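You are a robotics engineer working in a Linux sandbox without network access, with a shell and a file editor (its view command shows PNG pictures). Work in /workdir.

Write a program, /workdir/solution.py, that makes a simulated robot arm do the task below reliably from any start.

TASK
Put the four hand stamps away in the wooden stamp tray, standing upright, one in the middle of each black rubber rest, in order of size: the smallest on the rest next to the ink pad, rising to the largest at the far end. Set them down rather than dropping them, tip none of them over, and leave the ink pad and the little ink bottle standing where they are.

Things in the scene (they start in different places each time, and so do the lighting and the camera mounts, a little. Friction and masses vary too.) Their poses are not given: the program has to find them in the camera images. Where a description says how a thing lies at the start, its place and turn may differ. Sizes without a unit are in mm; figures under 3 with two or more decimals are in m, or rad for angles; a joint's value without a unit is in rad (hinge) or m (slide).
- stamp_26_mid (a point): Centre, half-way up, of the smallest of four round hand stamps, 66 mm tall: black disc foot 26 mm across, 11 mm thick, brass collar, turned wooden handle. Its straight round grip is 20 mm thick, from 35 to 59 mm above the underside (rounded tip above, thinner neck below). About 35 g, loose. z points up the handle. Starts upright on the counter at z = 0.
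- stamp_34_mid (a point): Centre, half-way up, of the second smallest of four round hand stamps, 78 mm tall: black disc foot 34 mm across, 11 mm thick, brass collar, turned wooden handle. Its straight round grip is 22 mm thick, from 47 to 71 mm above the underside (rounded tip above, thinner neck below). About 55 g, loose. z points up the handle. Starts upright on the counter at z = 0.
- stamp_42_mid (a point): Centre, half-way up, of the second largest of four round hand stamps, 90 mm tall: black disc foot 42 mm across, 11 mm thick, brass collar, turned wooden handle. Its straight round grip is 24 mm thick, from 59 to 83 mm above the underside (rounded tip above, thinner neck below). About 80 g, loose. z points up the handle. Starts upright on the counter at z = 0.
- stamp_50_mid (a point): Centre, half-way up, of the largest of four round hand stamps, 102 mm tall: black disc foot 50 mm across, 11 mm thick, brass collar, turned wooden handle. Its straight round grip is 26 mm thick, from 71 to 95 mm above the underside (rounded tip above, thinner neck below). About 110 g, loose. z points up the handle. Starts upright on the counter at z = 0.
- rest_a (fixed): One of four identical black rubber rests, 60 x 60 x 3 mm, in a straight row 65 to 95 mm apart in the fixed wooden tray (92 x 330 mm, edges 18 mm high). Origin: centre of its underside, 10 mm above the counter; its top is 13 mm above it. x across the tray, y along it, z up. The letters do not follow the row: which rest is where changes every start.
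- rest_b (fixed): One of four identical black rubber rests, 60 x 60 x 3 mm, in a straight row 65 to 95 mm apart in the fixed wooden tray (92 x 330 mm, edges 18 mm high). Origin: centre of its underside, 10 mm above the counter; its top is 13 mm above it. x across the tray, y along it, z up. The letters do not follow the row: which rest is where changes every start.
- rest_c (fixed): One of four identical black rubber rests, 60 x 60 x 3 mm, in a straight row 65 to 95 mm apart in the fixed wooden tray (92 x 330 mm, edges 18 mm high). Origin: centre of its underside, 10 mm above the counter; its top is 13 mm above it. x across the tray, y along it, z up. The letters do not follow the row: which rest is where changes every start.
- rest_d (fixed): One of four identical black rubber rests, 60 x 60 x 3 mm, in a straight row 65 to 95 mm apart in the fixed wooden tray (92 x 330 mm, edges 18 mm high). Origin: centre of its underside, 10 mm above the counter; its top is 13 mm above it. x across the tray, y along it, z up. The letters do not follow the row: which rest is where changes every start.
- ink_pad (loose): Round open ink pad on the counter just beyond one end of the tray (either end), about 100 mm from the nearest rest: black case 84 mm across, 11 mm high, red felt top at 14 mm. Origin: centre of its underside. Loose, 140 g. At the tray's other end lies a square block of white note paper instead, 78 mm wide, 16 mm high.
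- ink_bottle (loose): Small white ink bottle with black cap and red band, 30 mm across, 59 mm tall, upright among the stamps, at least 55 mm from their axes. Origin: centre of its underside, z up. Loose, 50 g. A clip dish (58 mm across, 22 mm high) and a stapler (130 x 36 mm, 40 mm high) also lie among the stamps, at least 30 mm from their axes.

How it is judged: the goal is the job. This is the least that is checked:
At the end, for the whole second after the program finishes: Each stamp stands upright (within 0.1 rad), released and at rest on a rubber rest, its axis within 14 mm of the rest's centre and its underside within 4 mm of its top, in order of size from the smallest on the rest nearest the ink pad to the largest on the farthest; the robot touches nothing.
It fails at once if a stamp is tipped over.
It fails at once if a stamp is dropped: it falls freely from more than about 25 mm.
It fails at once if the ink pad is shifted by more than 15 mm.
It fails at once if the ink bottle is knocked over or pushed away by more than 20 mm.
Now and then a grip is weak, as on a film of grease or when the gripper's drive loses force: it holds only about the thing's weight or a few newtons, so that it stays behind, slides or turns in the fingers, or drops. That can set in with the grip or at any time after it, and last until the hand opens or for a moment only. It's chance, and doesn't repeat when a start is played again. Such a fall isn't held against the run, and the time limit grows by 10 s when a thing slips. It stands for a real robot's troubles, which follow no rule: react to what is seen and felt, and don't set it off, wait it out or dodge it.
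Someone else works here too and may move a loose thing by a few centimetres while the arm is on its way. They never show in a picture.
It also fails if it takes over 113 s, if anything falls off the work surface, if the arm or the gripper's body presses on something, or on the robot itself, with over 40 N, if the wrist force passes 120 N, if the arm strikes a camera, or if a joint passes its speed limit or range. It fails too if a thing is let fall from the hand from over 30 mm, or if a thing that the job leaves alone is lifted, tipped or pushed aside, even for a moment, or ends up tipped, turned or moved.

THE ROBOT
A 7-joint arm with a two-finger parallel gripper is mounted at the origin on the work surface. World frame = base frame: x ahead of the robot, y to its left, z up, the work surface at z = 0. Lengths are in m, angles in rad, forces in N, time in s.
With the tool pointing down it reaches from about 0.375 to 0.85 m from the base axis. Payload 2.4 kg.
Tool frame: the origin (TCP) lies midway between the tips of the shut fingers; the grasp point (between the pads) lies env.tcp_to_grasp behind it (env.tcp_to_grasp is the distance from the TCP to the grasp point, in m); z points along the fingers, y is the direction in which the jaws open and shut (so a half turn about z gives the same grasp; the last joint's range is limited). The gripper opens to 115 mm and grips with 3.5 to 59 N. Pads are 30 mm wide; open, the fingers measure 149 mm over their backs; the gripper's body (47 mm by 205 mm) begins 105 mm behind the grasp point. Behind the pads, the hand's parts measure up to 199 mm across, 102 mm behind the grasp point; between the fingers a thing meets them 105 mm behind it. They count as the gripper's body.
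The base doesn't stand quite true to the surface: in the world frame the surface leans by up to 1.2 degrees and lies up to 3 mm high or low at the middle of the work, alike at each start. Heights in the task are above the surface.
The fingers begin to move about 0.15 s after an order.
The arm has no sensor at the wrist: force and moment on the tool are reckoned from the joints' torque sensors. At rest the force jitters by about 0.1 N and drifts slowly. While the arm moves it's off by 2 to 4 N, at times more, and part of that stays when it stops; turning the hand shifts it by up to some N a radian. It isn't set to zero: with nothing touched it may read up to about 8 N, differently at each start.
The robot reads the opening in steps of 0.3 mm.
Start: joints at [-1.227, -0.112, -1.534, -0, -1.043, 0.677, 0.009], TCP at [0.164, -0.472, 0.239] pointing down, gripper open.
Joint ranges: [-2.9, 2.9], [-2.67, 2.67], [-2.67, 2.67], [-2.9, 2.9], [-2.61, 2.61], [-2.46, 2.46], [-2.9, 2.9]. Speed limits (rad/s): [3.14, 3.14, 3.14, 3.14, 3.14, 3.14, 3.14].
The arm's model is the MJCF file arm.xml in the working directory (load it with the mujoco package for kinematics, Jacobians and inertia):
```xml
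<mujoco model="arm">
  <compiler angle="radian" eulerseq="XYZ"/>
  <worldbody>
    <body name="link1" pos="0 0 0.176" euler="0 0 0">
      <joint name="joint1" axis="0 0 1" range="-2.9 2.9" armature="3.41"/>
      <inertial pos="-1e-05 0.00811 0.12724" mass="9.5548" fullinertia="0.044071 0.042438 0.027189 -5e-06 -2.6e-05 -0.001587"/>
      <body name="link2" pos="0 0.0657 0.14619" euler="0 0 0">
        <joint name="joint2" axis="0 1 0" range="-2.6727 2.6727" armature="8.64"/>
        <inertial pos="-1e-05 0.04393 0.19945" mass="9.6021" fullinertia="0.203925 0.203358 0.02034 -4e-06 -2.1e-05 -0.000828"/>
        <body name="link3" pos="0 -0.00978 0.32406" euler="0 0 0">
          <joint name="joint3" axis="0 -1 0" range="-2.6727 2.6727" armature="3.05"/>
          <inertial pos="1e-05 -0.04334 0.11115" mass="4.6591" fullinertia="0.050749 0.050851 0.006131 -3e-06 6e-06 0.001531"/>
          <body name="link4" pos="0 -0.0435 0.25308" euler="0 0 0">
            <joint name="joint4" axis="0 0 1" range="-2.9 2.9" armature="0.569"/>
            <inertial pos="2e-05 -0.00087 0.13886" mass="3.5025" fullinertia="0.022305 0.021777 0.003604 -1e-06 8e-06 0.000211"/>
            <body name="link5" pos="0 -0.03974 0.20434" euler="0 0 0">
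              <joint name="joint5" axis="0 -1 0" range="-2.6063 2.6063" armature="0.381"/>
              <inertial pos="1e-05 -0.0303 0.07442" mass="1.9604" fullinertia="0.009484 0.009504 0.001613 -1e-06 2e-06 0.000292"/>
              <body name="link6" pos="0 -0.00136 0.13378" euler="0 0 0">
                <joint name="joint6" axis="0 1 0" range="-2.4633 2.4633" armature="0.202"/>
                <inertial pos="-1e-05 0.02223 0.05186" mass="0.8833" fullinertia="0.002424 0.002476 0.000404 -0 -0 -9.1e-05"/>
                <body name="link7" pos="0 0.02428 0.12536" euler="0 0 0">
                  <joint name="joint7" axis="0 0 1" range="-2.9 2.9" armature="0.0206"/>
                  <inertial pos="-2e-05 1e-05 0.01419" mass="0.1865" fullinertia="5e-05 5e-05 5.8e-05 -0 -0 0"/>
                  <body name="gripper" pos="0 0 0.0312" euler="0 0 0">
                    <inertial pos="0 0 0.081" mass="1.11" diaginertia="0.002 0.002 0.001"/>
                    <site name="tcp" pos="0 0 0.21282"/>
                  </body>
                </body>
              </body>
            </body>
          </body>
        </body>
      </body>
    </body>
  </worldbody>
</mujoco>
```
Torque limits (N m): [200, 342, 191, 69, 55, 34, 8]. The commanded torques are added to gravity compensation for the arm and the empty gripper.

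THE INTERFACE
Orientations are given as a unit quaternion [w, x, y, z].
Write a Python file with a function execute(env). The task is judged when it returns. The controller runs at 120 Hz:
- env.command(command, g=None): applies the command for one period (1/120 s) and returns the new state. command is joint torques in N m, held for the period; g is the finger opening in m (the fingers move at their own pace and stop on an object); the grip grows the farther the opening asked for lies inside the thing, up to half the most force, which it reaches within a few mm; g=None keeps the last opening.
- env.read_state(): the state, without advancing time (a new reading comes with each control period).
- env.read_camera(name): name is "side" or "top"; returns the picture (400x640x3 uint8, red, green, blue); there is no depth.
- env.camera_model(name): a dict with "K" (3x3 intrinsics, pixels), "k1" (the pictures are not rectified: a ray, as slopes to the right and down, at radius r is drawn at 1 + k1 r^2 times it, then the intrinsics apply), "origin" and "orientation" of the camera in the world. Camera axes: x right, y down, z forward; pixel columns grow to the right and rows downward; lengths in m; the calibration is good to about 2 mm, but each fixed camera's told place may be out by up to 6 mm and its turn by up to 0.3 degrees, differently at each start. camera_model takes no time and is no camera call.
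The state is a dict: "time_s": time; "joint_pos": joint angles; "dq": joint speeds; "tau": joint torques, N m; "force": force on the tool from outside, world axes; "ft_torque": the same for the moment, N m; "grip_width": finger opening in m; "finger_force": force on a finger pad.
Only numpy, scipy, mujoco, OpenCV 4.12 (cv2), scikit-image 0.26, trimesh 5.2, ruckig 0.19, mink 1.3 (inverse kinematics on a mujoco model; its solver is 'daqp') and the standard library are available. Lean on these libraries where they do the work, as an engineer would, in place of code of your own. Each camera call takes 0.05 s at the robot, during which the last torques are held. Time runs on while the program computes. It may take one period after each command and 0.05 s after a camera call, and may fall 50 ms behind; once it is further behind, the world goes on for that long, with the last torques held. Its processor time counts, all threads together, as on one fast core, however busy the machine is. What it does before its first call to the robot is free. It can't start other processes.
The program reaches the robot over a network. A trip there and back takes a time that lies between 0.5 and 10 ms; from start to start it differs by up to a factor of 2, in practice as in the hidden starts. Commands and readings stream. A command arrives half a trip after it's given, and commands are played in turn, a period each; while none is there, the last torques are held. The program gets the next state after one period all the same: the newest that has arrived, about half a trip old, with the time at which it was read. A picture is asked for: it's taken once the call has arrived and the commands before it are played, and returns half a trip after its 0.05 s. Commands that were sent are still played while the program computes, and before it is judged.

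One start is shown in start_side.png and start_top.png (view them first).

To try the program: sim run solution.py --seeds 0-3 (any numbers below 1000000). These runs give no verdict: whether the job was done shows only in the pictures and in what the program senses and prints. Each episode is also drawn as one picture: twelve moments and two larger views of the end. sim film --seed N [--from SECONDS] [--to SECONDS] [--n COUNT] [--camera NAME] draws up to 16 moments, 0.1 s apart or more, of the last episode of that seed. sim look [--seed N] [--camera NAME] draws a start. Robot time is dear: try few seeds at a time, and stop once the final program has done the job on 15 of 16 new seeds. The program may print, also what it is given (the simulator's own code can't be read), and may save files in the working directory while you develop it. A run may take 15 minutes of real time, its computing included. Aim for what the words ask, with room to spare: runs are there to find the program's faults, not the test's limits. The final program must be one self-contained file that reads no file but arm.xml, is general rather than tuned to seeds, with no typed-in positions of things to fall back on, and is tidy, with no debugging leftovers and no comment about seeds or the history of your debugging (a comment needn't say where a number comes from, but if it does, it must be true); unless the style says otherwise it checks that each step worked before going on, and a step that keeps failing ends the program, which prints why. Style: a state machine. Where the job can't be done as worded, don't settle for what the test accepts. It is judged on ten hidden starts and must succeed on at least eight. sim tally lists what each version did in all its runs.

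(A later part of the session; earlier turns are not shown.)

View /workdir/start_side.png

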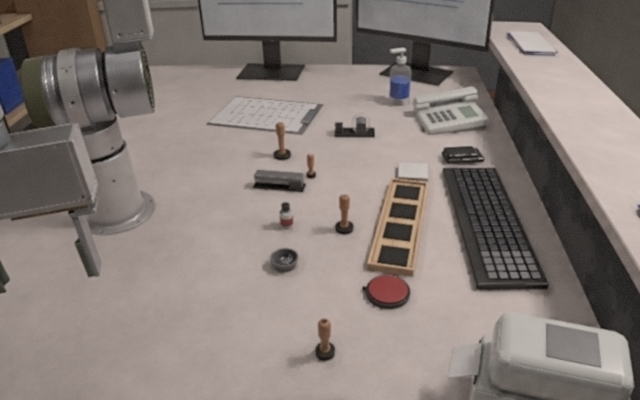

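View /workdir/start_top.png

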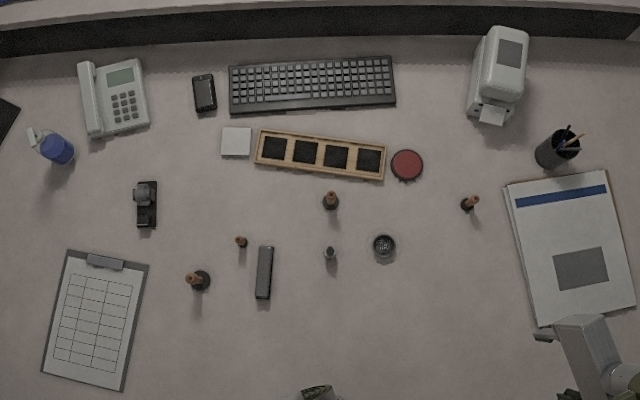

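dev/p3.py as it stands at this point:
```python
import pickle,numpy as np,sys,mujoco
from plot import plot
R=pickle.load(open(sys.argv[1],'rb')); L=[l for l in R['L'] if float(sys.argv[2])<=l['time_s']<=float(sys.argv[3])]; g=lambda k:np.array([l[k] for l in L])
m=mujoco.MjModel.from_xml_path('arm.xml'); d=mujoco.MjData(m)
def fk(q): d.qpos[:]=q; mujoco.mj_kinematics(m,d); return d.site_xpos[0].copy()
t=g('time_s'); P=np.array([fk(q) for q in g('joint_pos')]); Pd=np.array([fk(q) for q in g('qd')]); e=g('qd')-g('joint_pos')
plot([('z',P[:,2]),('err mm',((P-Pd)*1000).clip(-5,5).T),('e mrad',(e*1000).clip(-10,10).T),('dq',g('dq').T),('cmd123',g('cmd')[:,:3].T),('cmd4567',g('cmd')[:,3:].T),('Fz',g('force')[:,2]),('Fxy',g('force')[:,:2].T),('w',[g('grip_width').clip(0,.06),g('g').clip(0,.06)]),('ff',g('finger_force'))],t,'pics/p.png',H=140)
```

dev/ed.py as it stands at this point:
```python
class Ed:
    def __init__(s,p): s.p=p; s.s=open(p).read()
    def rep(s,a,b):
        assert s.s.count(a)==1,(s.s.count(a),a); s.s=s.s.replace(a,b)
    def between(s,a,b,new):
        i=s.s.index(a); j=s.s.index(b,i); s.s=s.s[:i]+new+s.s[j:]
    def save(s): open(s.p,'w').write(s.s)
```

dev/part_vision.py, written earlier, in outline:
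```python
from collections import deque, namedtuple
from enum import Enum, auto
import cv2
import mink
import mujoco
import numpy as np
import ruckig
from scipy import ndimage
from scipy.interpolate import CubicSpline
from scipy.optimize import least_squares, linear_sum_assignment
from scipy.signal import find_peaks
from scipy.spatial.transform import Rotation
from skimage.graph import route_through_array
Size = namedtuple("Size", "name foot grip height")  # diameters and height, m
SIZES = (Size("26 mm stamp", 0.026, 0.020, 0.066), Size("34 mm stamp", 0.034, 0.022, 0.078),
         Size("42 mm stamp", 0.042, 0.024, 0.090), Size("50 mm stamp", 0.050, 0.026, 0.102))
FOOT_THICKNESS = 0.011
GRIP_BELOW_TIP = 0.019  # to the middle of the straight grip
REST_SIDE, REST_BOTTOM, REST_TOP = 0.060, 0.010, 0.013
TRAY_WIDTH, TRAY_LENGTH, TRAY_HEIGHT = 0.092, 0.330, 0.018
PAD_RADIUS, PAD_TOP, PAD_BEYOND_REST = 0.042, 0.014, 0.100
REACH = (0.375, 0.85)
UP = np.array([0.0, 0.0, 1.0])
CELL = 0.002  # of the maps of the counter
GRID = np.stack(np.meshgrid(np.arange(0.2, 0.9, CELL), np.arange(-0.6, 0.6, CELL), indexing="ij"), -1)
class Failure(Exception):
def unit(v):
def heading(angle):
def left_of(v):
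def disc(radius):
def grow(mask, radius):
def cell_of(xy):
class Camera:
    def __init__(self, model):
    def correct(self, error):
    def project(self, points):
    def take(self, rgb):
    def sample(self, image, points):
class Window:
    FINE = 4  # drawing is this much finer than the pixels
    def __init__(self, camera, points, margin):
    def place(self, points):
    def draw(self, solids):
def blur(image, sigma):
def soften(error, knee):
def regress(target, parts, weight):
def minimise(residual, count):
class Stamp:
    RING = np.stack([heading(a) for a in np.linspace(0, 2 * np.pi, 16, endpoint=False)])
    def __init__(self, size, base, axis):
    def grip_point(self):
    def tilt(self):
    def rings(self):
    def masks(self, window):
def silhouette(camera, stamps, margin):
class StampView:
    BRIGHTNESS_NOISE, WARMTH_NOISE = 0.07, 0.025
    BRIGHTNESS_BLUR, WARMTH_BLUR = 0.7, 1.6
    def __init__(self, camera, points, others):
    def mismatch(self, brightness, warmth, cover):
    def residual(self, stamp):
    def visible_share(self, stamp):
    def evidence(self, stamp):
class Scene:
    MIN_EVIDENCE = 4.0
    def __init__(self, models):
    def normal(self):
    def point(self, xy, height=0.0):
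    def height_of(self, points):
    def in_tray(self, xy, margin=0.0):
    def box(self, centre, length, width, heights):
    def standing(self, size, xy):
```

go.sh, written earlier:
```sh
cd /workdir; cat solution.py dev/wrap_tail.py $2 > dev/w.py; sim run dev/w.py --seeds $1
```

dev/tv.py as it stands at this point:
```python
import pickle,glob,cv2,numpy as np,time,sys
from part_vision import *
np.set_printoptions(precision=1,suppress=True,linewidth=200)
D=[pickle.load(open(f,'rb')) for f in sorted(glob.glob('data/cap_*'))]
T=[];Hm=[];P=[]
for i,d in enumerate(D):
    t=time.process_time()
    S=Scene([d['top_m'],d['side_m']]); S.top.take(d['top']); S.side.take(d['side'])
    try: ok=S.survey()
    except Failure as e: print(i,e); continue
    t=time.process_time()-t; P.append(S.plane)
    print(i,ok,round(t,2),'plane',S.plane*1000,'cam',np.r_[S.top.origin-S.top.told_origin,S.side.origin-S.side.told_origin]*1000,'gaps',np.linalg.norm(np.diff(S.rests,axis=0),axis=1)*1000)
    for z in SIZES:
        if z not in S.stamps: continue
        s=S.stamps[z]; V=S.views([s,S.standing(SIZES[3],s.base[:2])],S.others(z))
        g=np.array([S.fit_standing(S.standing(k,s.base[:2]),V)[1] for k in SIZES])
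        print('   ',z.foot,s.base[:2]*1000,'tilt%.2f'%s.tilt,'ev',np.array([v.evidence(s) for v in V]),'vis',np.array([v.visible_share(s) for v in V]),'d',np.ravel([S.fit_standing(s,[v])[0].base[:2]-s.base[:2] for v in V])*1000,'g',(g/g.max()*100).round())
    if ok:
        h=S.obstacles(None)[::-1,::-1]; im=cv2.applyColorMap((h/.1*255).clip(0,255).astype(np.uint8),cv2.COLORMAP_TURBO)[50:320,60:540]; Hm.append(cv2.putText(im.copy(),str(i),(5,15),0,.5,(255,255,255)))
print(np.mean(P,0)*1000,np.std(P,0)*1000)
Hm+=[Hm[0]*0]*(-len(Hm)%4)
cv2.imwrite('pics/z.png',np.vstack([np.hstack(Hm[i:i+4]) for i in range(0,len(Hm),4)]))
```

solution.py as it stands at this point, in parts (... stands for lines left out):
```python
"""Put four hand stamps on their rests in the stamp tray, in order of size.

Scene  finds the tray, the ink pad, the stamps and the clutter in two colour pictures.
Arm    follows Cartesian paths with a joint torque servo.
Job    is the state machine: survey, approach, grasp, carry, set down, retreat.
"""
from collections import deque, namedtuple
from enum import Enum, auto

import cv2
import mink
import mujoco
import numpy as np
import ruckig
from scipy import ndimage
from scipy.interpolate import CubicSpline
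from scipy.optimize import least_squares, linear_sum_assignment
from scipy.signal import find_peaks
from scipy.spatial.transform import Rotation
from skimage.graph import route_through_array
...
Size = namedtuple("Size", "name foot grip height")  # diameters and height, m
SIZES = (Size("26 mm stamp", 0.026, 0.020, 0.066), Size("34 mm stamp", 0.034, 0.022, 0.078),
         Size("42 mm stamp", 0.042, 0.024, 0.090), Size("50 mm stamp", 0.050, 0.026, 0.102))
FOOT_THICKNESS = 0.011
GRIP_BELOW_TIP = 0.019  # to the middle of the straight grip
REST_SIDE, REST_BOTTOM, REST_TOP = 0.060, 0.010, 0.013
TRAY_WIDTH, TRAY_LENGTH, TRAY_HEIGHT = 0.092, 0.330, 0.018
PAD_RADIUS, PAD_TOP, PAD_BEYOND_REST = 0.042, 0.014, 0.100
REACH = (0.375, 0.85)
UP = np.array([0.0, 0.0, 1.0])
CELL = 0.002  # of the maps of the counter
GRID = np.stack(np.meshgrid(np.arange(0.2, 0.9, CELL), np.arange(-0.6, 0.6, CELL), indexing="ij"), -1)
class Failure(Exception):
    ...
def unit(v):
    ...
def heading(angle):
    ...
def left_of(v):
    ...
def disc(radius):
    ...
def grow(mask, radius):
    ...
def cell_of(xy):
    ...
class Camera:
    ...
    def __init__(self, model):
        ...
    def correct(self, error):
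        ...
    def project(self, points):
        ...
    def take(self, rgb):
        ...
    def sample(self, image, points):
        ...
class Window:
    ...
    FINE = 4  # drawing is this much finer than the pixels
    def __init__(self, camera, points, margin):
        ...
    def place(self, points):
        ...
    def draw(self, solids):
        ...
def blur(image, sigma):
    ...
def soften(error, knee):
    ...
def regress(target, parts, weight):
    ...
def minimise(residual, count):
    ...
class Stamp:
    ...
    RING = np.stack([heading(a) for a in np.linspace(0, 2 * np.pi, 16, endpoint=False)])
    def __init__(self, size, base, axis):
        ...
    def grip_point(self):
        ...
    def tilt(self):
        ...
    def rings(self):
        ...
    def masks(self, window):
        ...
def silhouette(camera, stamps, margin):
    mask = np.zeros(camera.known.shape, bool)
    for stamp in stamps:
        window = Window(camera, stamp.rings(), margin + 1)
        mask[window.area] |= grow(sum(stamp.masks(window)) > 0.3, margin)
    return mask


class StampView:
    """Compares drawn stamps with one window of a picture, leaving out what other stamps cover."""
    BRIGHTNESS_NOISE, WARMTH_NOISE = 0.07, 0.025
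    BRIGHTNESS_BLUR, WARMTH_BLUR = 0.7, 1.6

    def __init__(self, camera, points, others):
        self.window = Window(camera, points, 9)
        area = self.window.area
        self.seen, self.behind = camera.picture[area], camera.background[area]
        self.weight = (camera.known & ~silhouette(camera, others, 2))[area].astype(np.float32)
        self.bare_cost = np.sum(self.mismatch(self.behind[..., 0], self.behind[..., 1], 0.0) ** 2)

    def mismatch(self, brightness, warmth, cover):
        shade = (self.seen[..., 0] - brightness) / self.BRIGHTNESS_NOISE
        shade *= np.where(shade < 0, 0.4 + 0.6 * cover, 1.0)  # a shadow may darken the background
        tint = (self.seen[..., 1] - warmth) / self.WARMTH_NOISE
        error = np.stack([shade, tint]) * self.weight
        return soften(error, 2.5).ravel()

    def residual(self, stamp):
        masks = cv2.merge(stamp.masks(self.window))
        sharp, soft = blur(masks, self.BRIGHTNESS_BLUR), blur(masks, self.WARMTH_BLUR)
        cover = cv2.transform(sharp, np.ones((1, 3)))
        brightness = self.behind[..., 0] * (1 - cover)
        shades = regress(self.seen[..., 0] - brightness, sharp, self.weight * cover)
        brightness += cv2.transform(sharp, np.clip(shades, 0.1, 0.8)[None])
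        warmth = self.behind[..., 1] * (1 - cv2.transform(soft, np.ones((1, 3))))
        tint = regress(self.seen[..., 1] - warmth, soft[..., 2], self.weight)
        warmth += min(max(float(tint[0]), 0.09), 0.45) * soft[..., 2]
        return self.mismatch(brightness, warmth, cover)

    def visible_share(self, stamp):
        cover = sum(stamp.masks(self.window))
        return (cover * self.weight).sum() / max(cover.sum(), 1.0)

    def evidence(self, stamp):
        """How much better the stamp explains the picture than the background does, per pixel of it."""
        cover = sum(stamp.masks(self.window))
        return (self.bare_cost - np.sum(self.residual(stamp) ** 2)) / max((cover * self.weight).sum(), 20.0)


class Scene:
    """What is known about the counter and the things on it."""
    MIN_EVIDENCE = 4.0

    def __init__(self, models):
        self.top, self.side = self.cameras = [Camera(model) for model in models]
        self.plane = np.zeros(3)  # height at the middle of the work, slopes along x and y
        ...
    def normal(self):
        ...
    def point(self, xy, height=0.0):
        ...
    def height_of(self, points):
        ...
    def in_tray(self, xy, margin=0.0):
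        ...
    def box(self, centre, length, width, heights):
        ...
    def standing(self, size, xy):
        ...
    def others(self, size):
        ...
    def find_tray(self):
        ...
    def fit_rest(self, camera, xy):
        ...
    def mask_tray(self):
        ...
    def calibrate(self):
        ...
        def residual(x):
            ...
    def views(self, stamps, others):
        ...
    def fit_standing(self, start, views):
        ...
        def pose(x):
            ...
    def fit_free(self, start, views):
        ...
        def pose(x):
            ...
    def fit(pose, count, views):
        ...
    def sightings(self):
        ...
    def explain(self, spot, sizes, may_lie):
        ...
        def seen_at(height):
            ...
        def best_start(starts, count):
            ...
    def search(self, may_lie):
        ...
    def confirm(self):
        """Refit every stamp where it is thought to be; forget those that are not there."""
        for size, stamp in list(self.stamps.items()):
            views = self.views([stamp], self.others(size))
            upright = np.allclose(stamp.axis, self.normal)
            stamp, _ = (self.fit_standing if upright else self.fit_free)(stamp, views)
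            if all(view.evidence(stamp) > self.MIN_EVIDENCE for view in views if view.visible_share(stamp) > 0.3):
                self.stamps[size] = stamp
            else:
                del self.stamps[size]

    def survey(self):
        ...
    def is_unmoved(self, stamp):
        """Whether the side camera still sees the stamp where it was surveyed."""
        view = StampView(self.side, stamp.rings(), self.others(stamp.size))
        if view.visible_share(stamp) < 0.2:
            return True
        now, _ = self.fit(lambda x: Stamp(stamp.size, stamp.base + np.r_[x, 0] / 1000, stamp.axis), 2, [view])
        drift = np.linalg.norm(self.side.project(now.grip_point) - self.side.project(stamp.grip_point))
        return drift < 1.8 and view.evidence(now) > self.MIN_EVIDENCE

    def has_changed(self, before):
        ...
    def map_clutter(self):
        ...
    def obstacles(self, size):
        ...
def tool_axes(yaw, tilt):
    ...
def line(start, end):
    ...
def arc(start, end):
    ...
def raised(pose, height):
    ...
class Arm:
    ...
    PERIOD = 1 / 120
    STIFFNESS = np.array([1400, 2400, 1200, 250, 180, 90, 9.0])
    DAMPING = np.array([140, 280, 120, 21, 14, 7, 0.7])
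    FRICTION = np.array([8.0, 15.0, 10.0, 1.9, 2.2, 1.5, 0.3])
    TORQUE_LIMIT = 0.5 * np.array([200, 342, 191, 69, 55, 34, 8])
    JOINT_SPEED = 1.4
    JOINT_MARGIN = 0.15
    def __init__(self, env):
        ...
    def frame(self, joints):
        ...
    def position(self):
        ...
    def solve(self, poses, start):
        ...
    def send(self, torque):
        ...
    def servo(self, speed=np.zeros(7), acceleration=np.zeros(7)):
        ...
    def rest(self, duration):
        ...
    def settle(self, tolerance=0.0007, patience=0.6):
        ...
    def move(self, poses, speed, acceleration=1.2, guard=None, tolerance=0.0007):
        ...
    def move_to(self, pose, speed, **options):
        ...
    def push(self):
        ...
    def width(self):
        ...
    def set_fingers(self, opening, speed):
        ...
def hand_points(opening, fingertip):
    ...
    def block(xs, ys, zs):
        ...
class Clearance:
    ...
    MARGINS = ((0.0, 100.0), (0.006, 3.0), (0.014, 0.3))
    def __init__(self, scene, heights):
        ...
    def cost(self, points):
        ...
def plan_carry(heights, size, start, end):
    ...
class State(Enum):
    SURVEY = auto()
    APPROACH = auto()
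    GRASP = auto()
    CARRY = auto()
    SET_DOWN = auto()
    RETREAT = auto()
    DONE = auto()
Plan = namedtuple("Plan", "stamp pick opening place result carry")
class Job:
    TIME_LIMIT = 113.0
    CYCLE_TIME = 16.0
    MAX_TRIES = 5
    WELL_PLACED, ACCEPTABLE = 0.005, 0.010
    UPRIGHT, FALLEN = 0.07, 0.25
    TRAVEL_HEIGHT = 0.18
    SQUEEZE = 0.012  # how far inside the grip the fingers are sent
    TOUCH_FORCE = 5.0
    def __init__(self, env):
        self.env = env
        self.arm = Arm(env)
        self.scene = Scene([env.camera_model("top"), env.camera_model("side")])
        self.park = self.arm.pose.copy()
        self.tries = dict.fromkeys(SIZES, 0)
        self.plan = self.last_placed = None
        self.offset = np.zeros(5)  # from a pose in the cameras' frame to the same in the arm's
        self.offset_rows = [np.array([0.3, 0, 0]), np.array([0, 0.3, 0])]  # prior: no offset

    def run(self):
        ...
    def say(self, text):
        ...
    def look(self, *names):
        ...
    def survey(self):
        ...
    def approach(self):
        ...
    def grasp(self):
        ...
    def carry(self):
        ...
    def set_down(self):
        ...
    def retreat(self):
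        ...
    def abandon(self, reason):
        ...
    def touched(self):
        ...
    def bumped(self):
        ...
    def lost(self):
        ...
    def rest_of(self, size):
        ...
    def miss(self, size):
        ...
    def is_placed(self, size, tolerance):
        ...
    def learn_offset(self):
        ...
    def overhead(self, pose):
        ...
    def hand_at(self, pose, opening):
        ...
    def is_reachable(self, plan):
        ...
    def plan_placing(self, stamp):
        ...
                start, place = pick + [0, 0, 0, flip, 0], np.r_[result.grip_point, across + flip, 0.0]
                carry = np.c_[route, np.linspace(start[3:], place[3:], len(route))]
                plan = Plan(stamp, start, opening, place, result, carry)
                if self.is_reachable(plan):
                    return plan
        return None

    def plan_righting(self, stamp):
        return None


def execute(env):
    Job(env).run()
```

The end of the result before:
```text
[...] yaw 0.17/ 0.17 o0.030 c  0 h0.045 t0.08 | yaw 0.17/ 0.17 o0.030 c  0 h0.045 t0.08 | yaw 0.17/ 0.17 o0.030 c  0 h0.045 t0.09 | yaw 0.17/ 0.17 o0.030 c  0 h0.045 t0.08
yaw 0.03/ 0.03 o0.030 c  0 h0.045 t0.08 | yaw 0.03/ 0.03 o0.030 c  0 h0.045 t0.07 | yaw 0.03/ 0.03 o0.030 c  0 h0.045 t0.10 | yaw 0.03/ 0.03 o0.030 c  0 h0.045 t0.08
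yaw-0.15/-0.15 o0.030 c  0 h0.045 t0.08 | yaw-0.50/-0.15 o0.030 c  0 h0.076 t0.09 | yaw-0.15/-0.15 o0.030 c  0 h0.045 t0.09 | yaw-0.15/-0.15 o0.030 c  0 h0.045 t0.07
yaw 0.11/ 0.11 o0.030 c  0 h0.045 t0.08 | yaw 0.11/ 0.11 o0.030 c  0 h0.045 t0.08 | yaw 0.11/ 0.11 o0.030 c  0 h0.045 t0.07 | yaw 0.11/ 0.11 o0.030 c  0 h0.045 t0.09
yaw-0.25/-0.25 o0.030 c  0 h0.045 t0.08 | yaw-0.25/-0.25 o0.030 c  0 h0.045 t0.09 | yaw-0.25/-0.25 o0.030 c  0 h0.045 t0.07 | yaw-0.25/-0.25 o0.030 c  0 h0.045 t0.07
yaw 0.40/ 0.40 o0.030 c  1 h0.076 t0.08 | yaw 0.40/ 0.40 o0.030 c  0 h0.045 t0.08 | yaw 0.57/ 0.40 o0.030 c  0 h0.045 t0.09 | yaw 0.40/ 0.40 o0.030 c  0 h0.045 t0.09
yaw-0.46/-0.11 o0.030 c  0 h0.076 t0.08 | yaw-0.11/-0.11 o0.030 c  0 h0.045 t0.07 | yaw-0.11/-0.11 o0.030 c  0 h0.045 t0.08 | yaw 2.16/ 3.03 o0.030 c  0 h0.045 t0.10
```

```bash
cd /workdir; time bash dev/go.sh 0 | tee /tmp/o; python dev/p3.py $(grep -o '/workdir/data/run.*pkl' /tmp/o) 0 17
```

View /workdir/pics/p.png

```text
seed 0: ran (48.27 s, 1.73 s of it while the program computed)
  peaks (forces smoothed over 0.04 s; joint_speed as a share of its limit): {'wrist_N': 5.12, 'joint_speed': 0.36}
  printed:
      0.8 s    plan 50 mm stamp tilt 0.02 pick [0.471 0.301 0.083 0.04  0.   ] open 0.056 place [ 0.687 -0.087  0.094  0.04   0.   ] carry 0.045 off [0. 0.] miss []
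     12.6 s  set down the 50 mm stamp, touch at +2.4 mm
     15.8 s    plan 42 mm stamp tilt 0.02 pick [ 0.406 -0.154  0.074  0.04   0.   ] open 0.054 place [ 0.682 -0.007  0.082  0.04   0.   ] carry 0.045 off [0.5 0. ] miss [(1.9)]
     26.2 s  set down the 42 mm stamp, touch at -1.3 mm
     29.7 s    plan 34 mm stamp tilt 0.02 pick [ 0.544 -0.101  0.059  0.04   0.   ] open 0.052 place [0.68  0.062 0.069 0.04  0.   ] carry 0.045 off [-0.1 -0. ] miss [(1.6), (2.4)]
     40.6 s  set down the 34 mm stamp, touch at -1.3 mm
     46.7 s  giving up in SURVEY: cannot find the 50 mm stamp
    /workdir/data/run_8410703076.pkl
seed 0 drawn, picture: /workdir/pics/film_18_0.png
1 run

real	0m43.997s
user	0m0.033s
sys	0m0.012s
```

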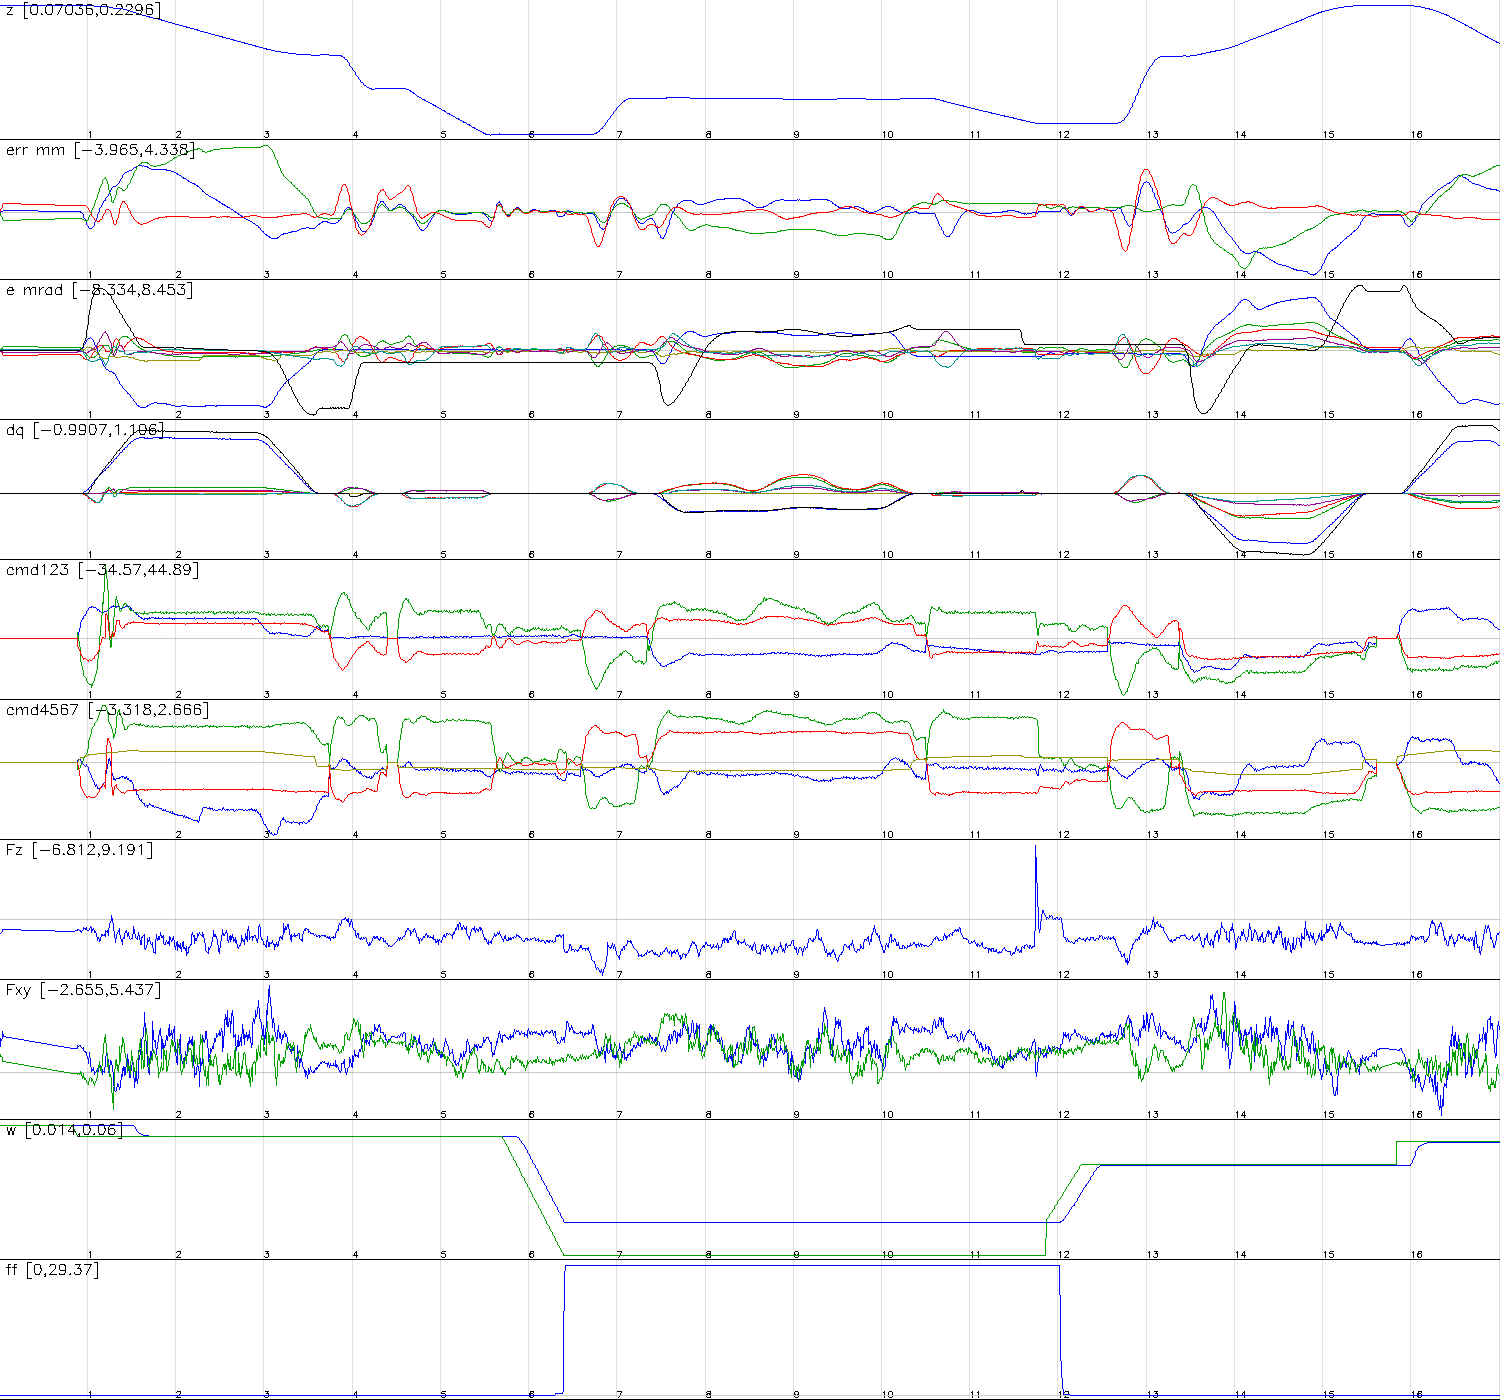

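```bash
cd /workdir; cat > dev/rp.py <<'E'
import pickle,sys,numpy as np,cv2
sys.path.insert(0,'.')
from solution import *
np.set_printoptions(precision=1,suppress=True,linewidth=200)
R=pickle.load(open(sys.argv[1],'rb')); I=R['I']; S=Scene(R['m']); k=0; T=[]
for i,(t,n,im) in enumerate(I):
    if n!='top': continue
    S.top.take(im); S.side.take(I[i+1][2])
    if 0<k<5: z=SIZES[4-k]; S.stamps[z]=S.standing(z,S.rests[4-k])
    k+=1
    if k>1:
      for z,s in S.stamps.items():
        V=S.views([s],S.others(z)); s,_=S.fit_standing(s,V)
        print(round(t,1),z.foot,s.base*1000,[(round(float(v.evidence(s)),1),round(float(v.visible_share(s)),2)) for v in V])
    print(S.survey())
    T.append(np.hstack([cv2.resize(c,None,fx=3,fy=3,interpolation=cv2.INTER_CUBIC) for c in(im[110:230,220:420],I[i+1][2][140:260,320:450])]))
    if k==5: break
cv2.imwrite('pics/z.png',np.vstack(T[1:4])[...,::-1])
E
python dev/rp.py data/run_8410703076.pkl
```

View /workdir/pics/z.png

```text
True
15.7 0.05 [684.7 -85.8  11.1] [(7.1, 1.0), (9.0, 1.0)]
15.7 0.042 [ 404.5 -154.2    2.8] [(13.5, 1.0), (12.5, 1.0)]
15.7 0.034 [ 543.4 -101.4    0.4] [(16.5, 1.0), (15.8, 1.0)]
15.7 0.026 [582.1   8.2  -0.8] [(16.9, 1.0), (16.0, 1.0)]
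True
29.5 0.05 [685.3 -85.3  11.1] [(7.2, 1.0), (4.1, 0.65)]
29.5 0.042 [682.4  -8.2  10.7] [(10.7, 1.0), (7.1, 0.44)]
29.5 0.034 [ 543.3 -101.6    0.4] [(16.6, 1.0), (15.8, 1.0)]
29.5 0.026 [582.1   8.2  -0.8] [(17.1, 1.0), (16.2, 1.0)]
True
44.0 0.05 [685.3 -85.3  11.1] [(7.2, 1.0), (3.7, 0.63)]
44.0 0.042 [682.   -8.6  10.7] [(10.4, 1.0), (2.2, 0.21)]
44.0 0.034 [681.2  61.8  10.4] [(11.6, 1.0), (5.6, 0.37)]
44.0 0.026 [582.1   8.2  -0.8] [(16.9, 1.0), (16.4, 1.0)]
False
44.9 0.042 [683.2  -8.5  10.7] [(10.3, 1.0), (4.3, 0.58)]
44.9 0.034 [681.2  61.8  10.4] [(11.6, 1.0), (1.2, 0.13)]
44.9 0.026 [677.9 147.9  10. ] [(-4.0, 1.0), (-2.9, 0.5)]
False
```

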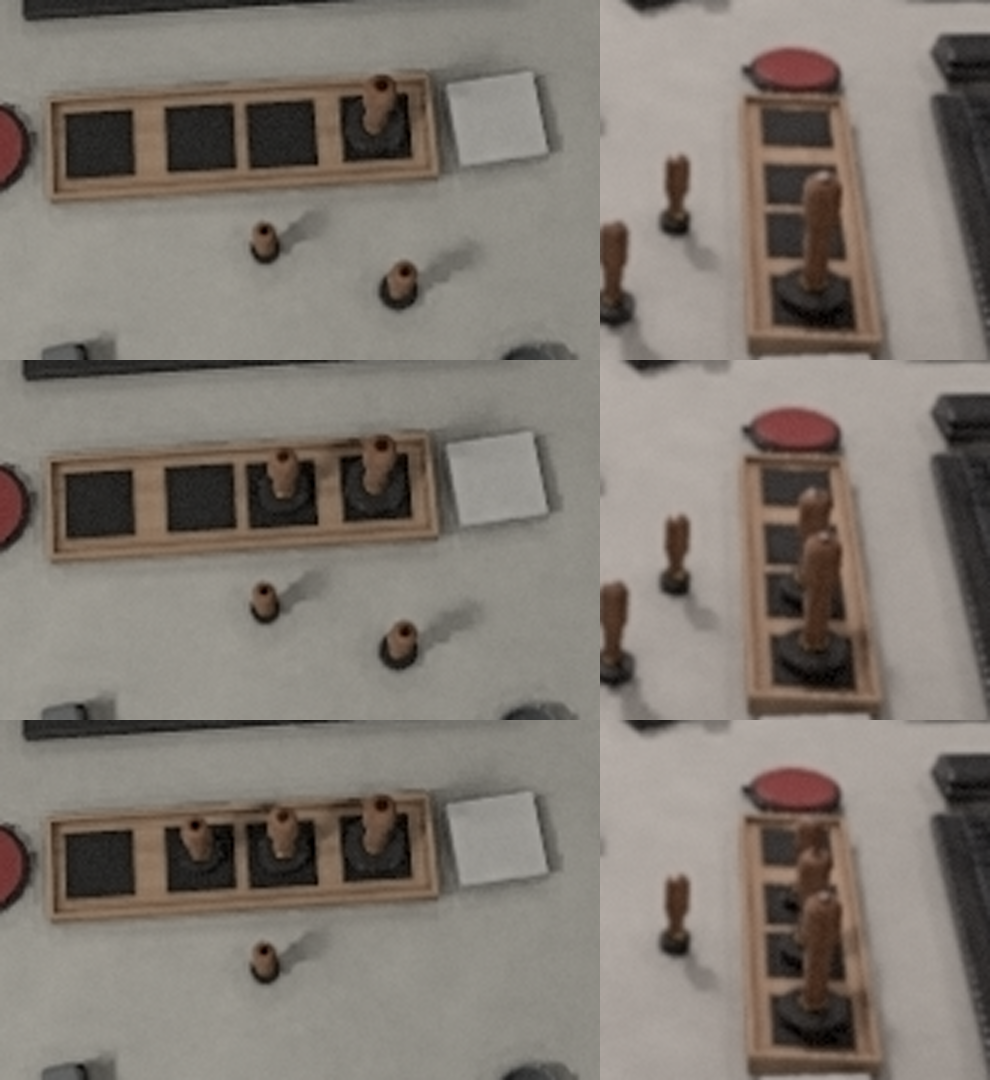

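```bash
cd /workdir; cat > dev/e4.py <<'E'
from ed import Ed
e=Ed('solution.py')
e.between("        self.bare_cost =","    def visible_share",'''        self.bare_cost = self.bare_mismatch(self.seen[..., 0], self.seen[..., 1])

    def mismatch(self, shade, tint, cover):
        shade = shade * np.where(shade < 0, 0.4 + 0.6 * cover, 1.0)  # a shadow may darken the background
        error = np.stack([shade / self.BRIGHTNESS_NOISE, tint / self.WARMTH_NOISE]) * self.weight
        return soften(error, 2.5).ravel()

    def bare_mismatch(self, brightness, warmth):
        return np.sum(self.mismatch(brightness - self.behind[..., 0], warmth - self.behind[..., 1], 0.0) ** 2)

    def paint(self, stamp):
        """Brightness, warmth and cover of the stamp before the background, in the shades that fit best."""
        masks = cv2.merge(stamp.masks(self.window))
        sharp, soft = blur(masks, self.BRIGHTNESS_BLUR), blur(masks, self.WARMTH_BLUR)
        cover = cv2.transform(sharp, np.ones((1, 3)))
        brightness = self.behind[..., 0] * (1 - cover)
        shades = regress(self.seen[..., 0] - brightness, sharp, self.weight * cover)
        brightness += cv2.transform(sharp, np.clip(shades, 0.1, 0.8)[None])
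        warmth = self.behind[..., 1] * (1 - cv2.transform(soft, np.ones((1, 3))))
        tint = regress(self.seen[..., 1] - warmth, soft[..., 2], self.weight)
        warmth += min(max(float(tint[0]), 0.09), 0.45) * soft[..., 2]
        return brightness, warmth, cover

    def residual(self, stamp):
        brightness, warmth, cover = self.paint(stamp)
        return self.mismatch(self.seen[..., 0] - brightness, self.seen[..., 1] - warmth, cover)

''')
e.between("    def evidence(self, stamp):","class Scene:",'''    def evidence(self, stamp):
        """About 1 if the picture shows the stamp, 0 or less if it shows the background."""
        expected = self.bare_mismatch(*self.paint(stamp)[:2])
        return (self.bare_cost - np.sum(self.residual(stamp) ** 2)) / (expected + 30)


''')
e.rep("    MIN_EVIDENCE = 4.0\n","    TOP_EVIDENCE, SIDE_EVIDENCE = 0.5, 0.25  # the least that shows a stamp to be there\n")
e.rep("""            if all(view.evidence(stamp) > self.MIN_EVIDENCE for view in views if view.visible_share(stamp) > 0.3):
""","""            if all(view.evidence(stamp) > least or view.visible_share(stamp) < 0.4
                   for view, least in zip(views, (self.TOP_EVIDENCE, self.SIDE_EVIDENCE))):
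""")
e.rep("view.evidence(now) > self.MIN_EVIDENCE","view.evidence(now) > self.SIDE_EVIDENCE")
e.rep("if view.visible_share(stamp) < 0.2:","if view.visible_share(stamp) < 0.25:")
e.rep("self.plan = self.last_placed = None","self.plan = self.picked_at = self.last_placed = None")
e.rep('''    def plan_righting(self, stamp):
        return None
''','''    def plan_righting(self, stamp):
        """Stand a fallen stamp on a free spot: the hand takes it leaning one way and ends leaning the other."""
        size, scene, opening = stamp.size, self.scene, stamp.size.grip + 0.026
        heights = scene.obstacles(size)
        clearance = Clearance(scene, heights)
        spots = GRID[::20, ::20].reshape(-1, 2)
        room = ndimage.distance_transform_edt(heights == 0)[cell_of(spots)] * CELL
        spots = spots[(room > 0.06) & (np.abs(np.linalg.norm(spots, axis=1) - 0.5) < 0.1) & (np.abs(spots[:, 1]) < 0.35)]
        spots = spots[np.argsort(np.linalg.norm(spots - stamp.base[:2], axis=1))[:10]]
        options = []
        for side, share in product((1, -1), (0.3, 0.45)):
            yaw = np.arctan2(stamp.axis[1], stamp.axis[0]) + side * np.pi / 2
            yaw = (yaw + np.pi / 2) % (2 * np.pi) - np.pi / 2
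            lean = side * stamp.tilt
            pick = np.r_[stamp.grip_point, yaw, share * lean]
            hand = self.hand_at(pick, opening)
            floor = TRAY_HEIGHT * scene.in_tray(hand[:, :2])
            pick = raised(pick, max(0.0, np.max(floor + 0.002 - scene.height_of(hand))))
            in_hand = (stamp.base - pick[:3]) @ tool_axes(*pick[3:])
            pick_cost = clearance.cost(self.hand_at(pick, opening))
            for spot, turn in product(spots, np.linspace(-np.pi / 2, np.pi / 2, 7)):
                result, angles = scene.standing(size, spot), (yaw + turn, pick[4] - lean)
                place = np.r_[result.base - tool_axes(*angles) @ in_hand, angles]
                wrists = [np.linalg.norm((pose[:3] - 0.35 * tool_axes(*pose[3:])[:, 2])[:2]) for pose in (pick, place)]
                if min(wrists) > 0.22 and 0.4 < wrists[1] < 0.75:
                    cost = (pick_cost + clearance.cost(self.hand_at(place, opening)) + abs(turn)
                            + 10 * np.linalg.norm(spot - stamp.base[:2]))
                    options.append((cost, pick, place, result))
        for _, pick, place, result in sorted(options, key=lambda option: option[0])[:40]:
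            carry = line(raised(self.overhead(pick), 0.03), raised(self.overhead(place), 0.03))
            plan = Plan(stamp, pick, opening, place, result, carry)
            if self.is_reachable(plan):
                return plan
        return None
''')
e.rep("from enum import Enum, auto\n","from enum import Enum, auto\nfrom itertools import product\n")
e.save()
E
python dev/e4.py; python dev/rp.py data/run_8410703076.pkl; sed -i 's/from part_vision import/sys.path.insert(0,".");from solution import/; s/precision=1/precision=2/' dev/tv.py; OMP_NUM_THREADS=1 python dev/tv.py | grep -o -E 'False|ev \[[^]]*\]' | sort | tr '\n' ' '
```

```text
True
15.7 0.05 [684.7 -85.8  11.1] [(0.8, 1.0), (0.8, 1.0)]
15.7 0.042 [ 404.5 -154.2    2.8] [(0.9, 1.0), (0.8, 1.0)]
15.7 0.034 [ 543.4 -101.4    0.4] [(0.9, 1.0), (0.8, 1.0)]
15.7 0.026 [582.1   8.2  -0.8] [(0.8, 1.0), (0.8, 1.0)]
True
29.5 0.05 [685.3 -85.3  11.1] [(0.8, 1.0), (0.7, 0.65)]
29.5 0.042 [682.4  -8.2  10.7] [(0.9, 1.0), (0.9, 0.44)]
29.5 0.034 [ 543.3 -101.6    0.4] [(0.9, 1.0), (0.8, 1.0)]
29.5 0.026 [582.1   8.2  -0.8] [(0.9, 1.0), (0.8, 1.0)]
True
44.0 0.05 [685.3 -85.3  11.1] [(0.8, 1.0), (0.6, 0.63)]
44.0 0.042 [682.   -8.6  10.7] [(0.9, 1.0), (0.6, 0.21)]
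44.0 0.034 [681.2  61.8  10.4] [(0.9, 1.0), (0.7, 0.37)]
44.0 0.026 [582.1   8.2  -0.8] [(0.9, 1.0), (0.8, 1.0)]
True
44.9 0.05 [685.3 -85.3  11.1] [(0.8, 1.0), (0.6, 0.63)]
44.9 0.042 [682.   -8.6  10.7] [(0.9, 1.0), (0.5, 0.19)]
44.9 0.034 [681.8  62.3  10.4] [(0.9, 1.0), (0.3, 0.15)]
44.9 0.026 [677.5 147.8  10. ] [(-1.0, 1.0), (-0.9, 0.52)]
True
ev [0.8  0.88] ev [0.81 0.82] ev [0.81 0.87] ev [0.82 0.87] ev [0.83 0.8 ] ev [0.83 0.81] ev [0.83 0.84] ev [0.83 0.86] ev [0.83 0.88] ev [0.83 0.92] ev [0.84 0.81] ev [0.84 0.83] ev [0.84 0.84] ev [0.84 0.92] ev [0.85 0.82] ev [0.85 0.91] ev [0.86 0.8 ] ev [0.86 0.8 ] ev [0.86 0.82] ev [0.86 0.83] ev [0.86 0.84] ev [0.86 0.85] ev [0.86 0.86] ev [0.86 0.86] ev [0.86 0.87] ev [0.87 0.81] ev [0.87 0.83] ev [0.87 0.86] ev [0.87 0.88] ev [0.87 0.88] ev [0.88 0.78] ev [0.88 0.84] ev [0.88 0.86] ev [0.88 0.91] ev [0.88 0.92] ev [0.88 0.92] ev [0.89 0.83] ev [0.89 0.83] ev [0.89 0.87] ev [0.89 0.88] ev [0.89 0.89] ev [0.89 0.89] ev [0.89 0.89] ev [0.89 0.89] ev [0.89 0.9 ] ev [0.89 0.91] ev [0.89 0.91] ev [0.9  0.82] ev [0.9  0.84] ev [0.9  0.84] ev [0.9  0.88] ev [0.9  0.91] ev [0.9  0.92] ev [0.91 0.81] ev [0.91 0.84] ev [0.91 0.86] ev [0.91 0.87] ev [0.92 0.9 ] ev [0.92 0.93] ev [0.92 0.94] ev [0.93 0.91] ev [0.93 0.91] ev [0.93 0.94] ev [0.94 0.9 ]
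```

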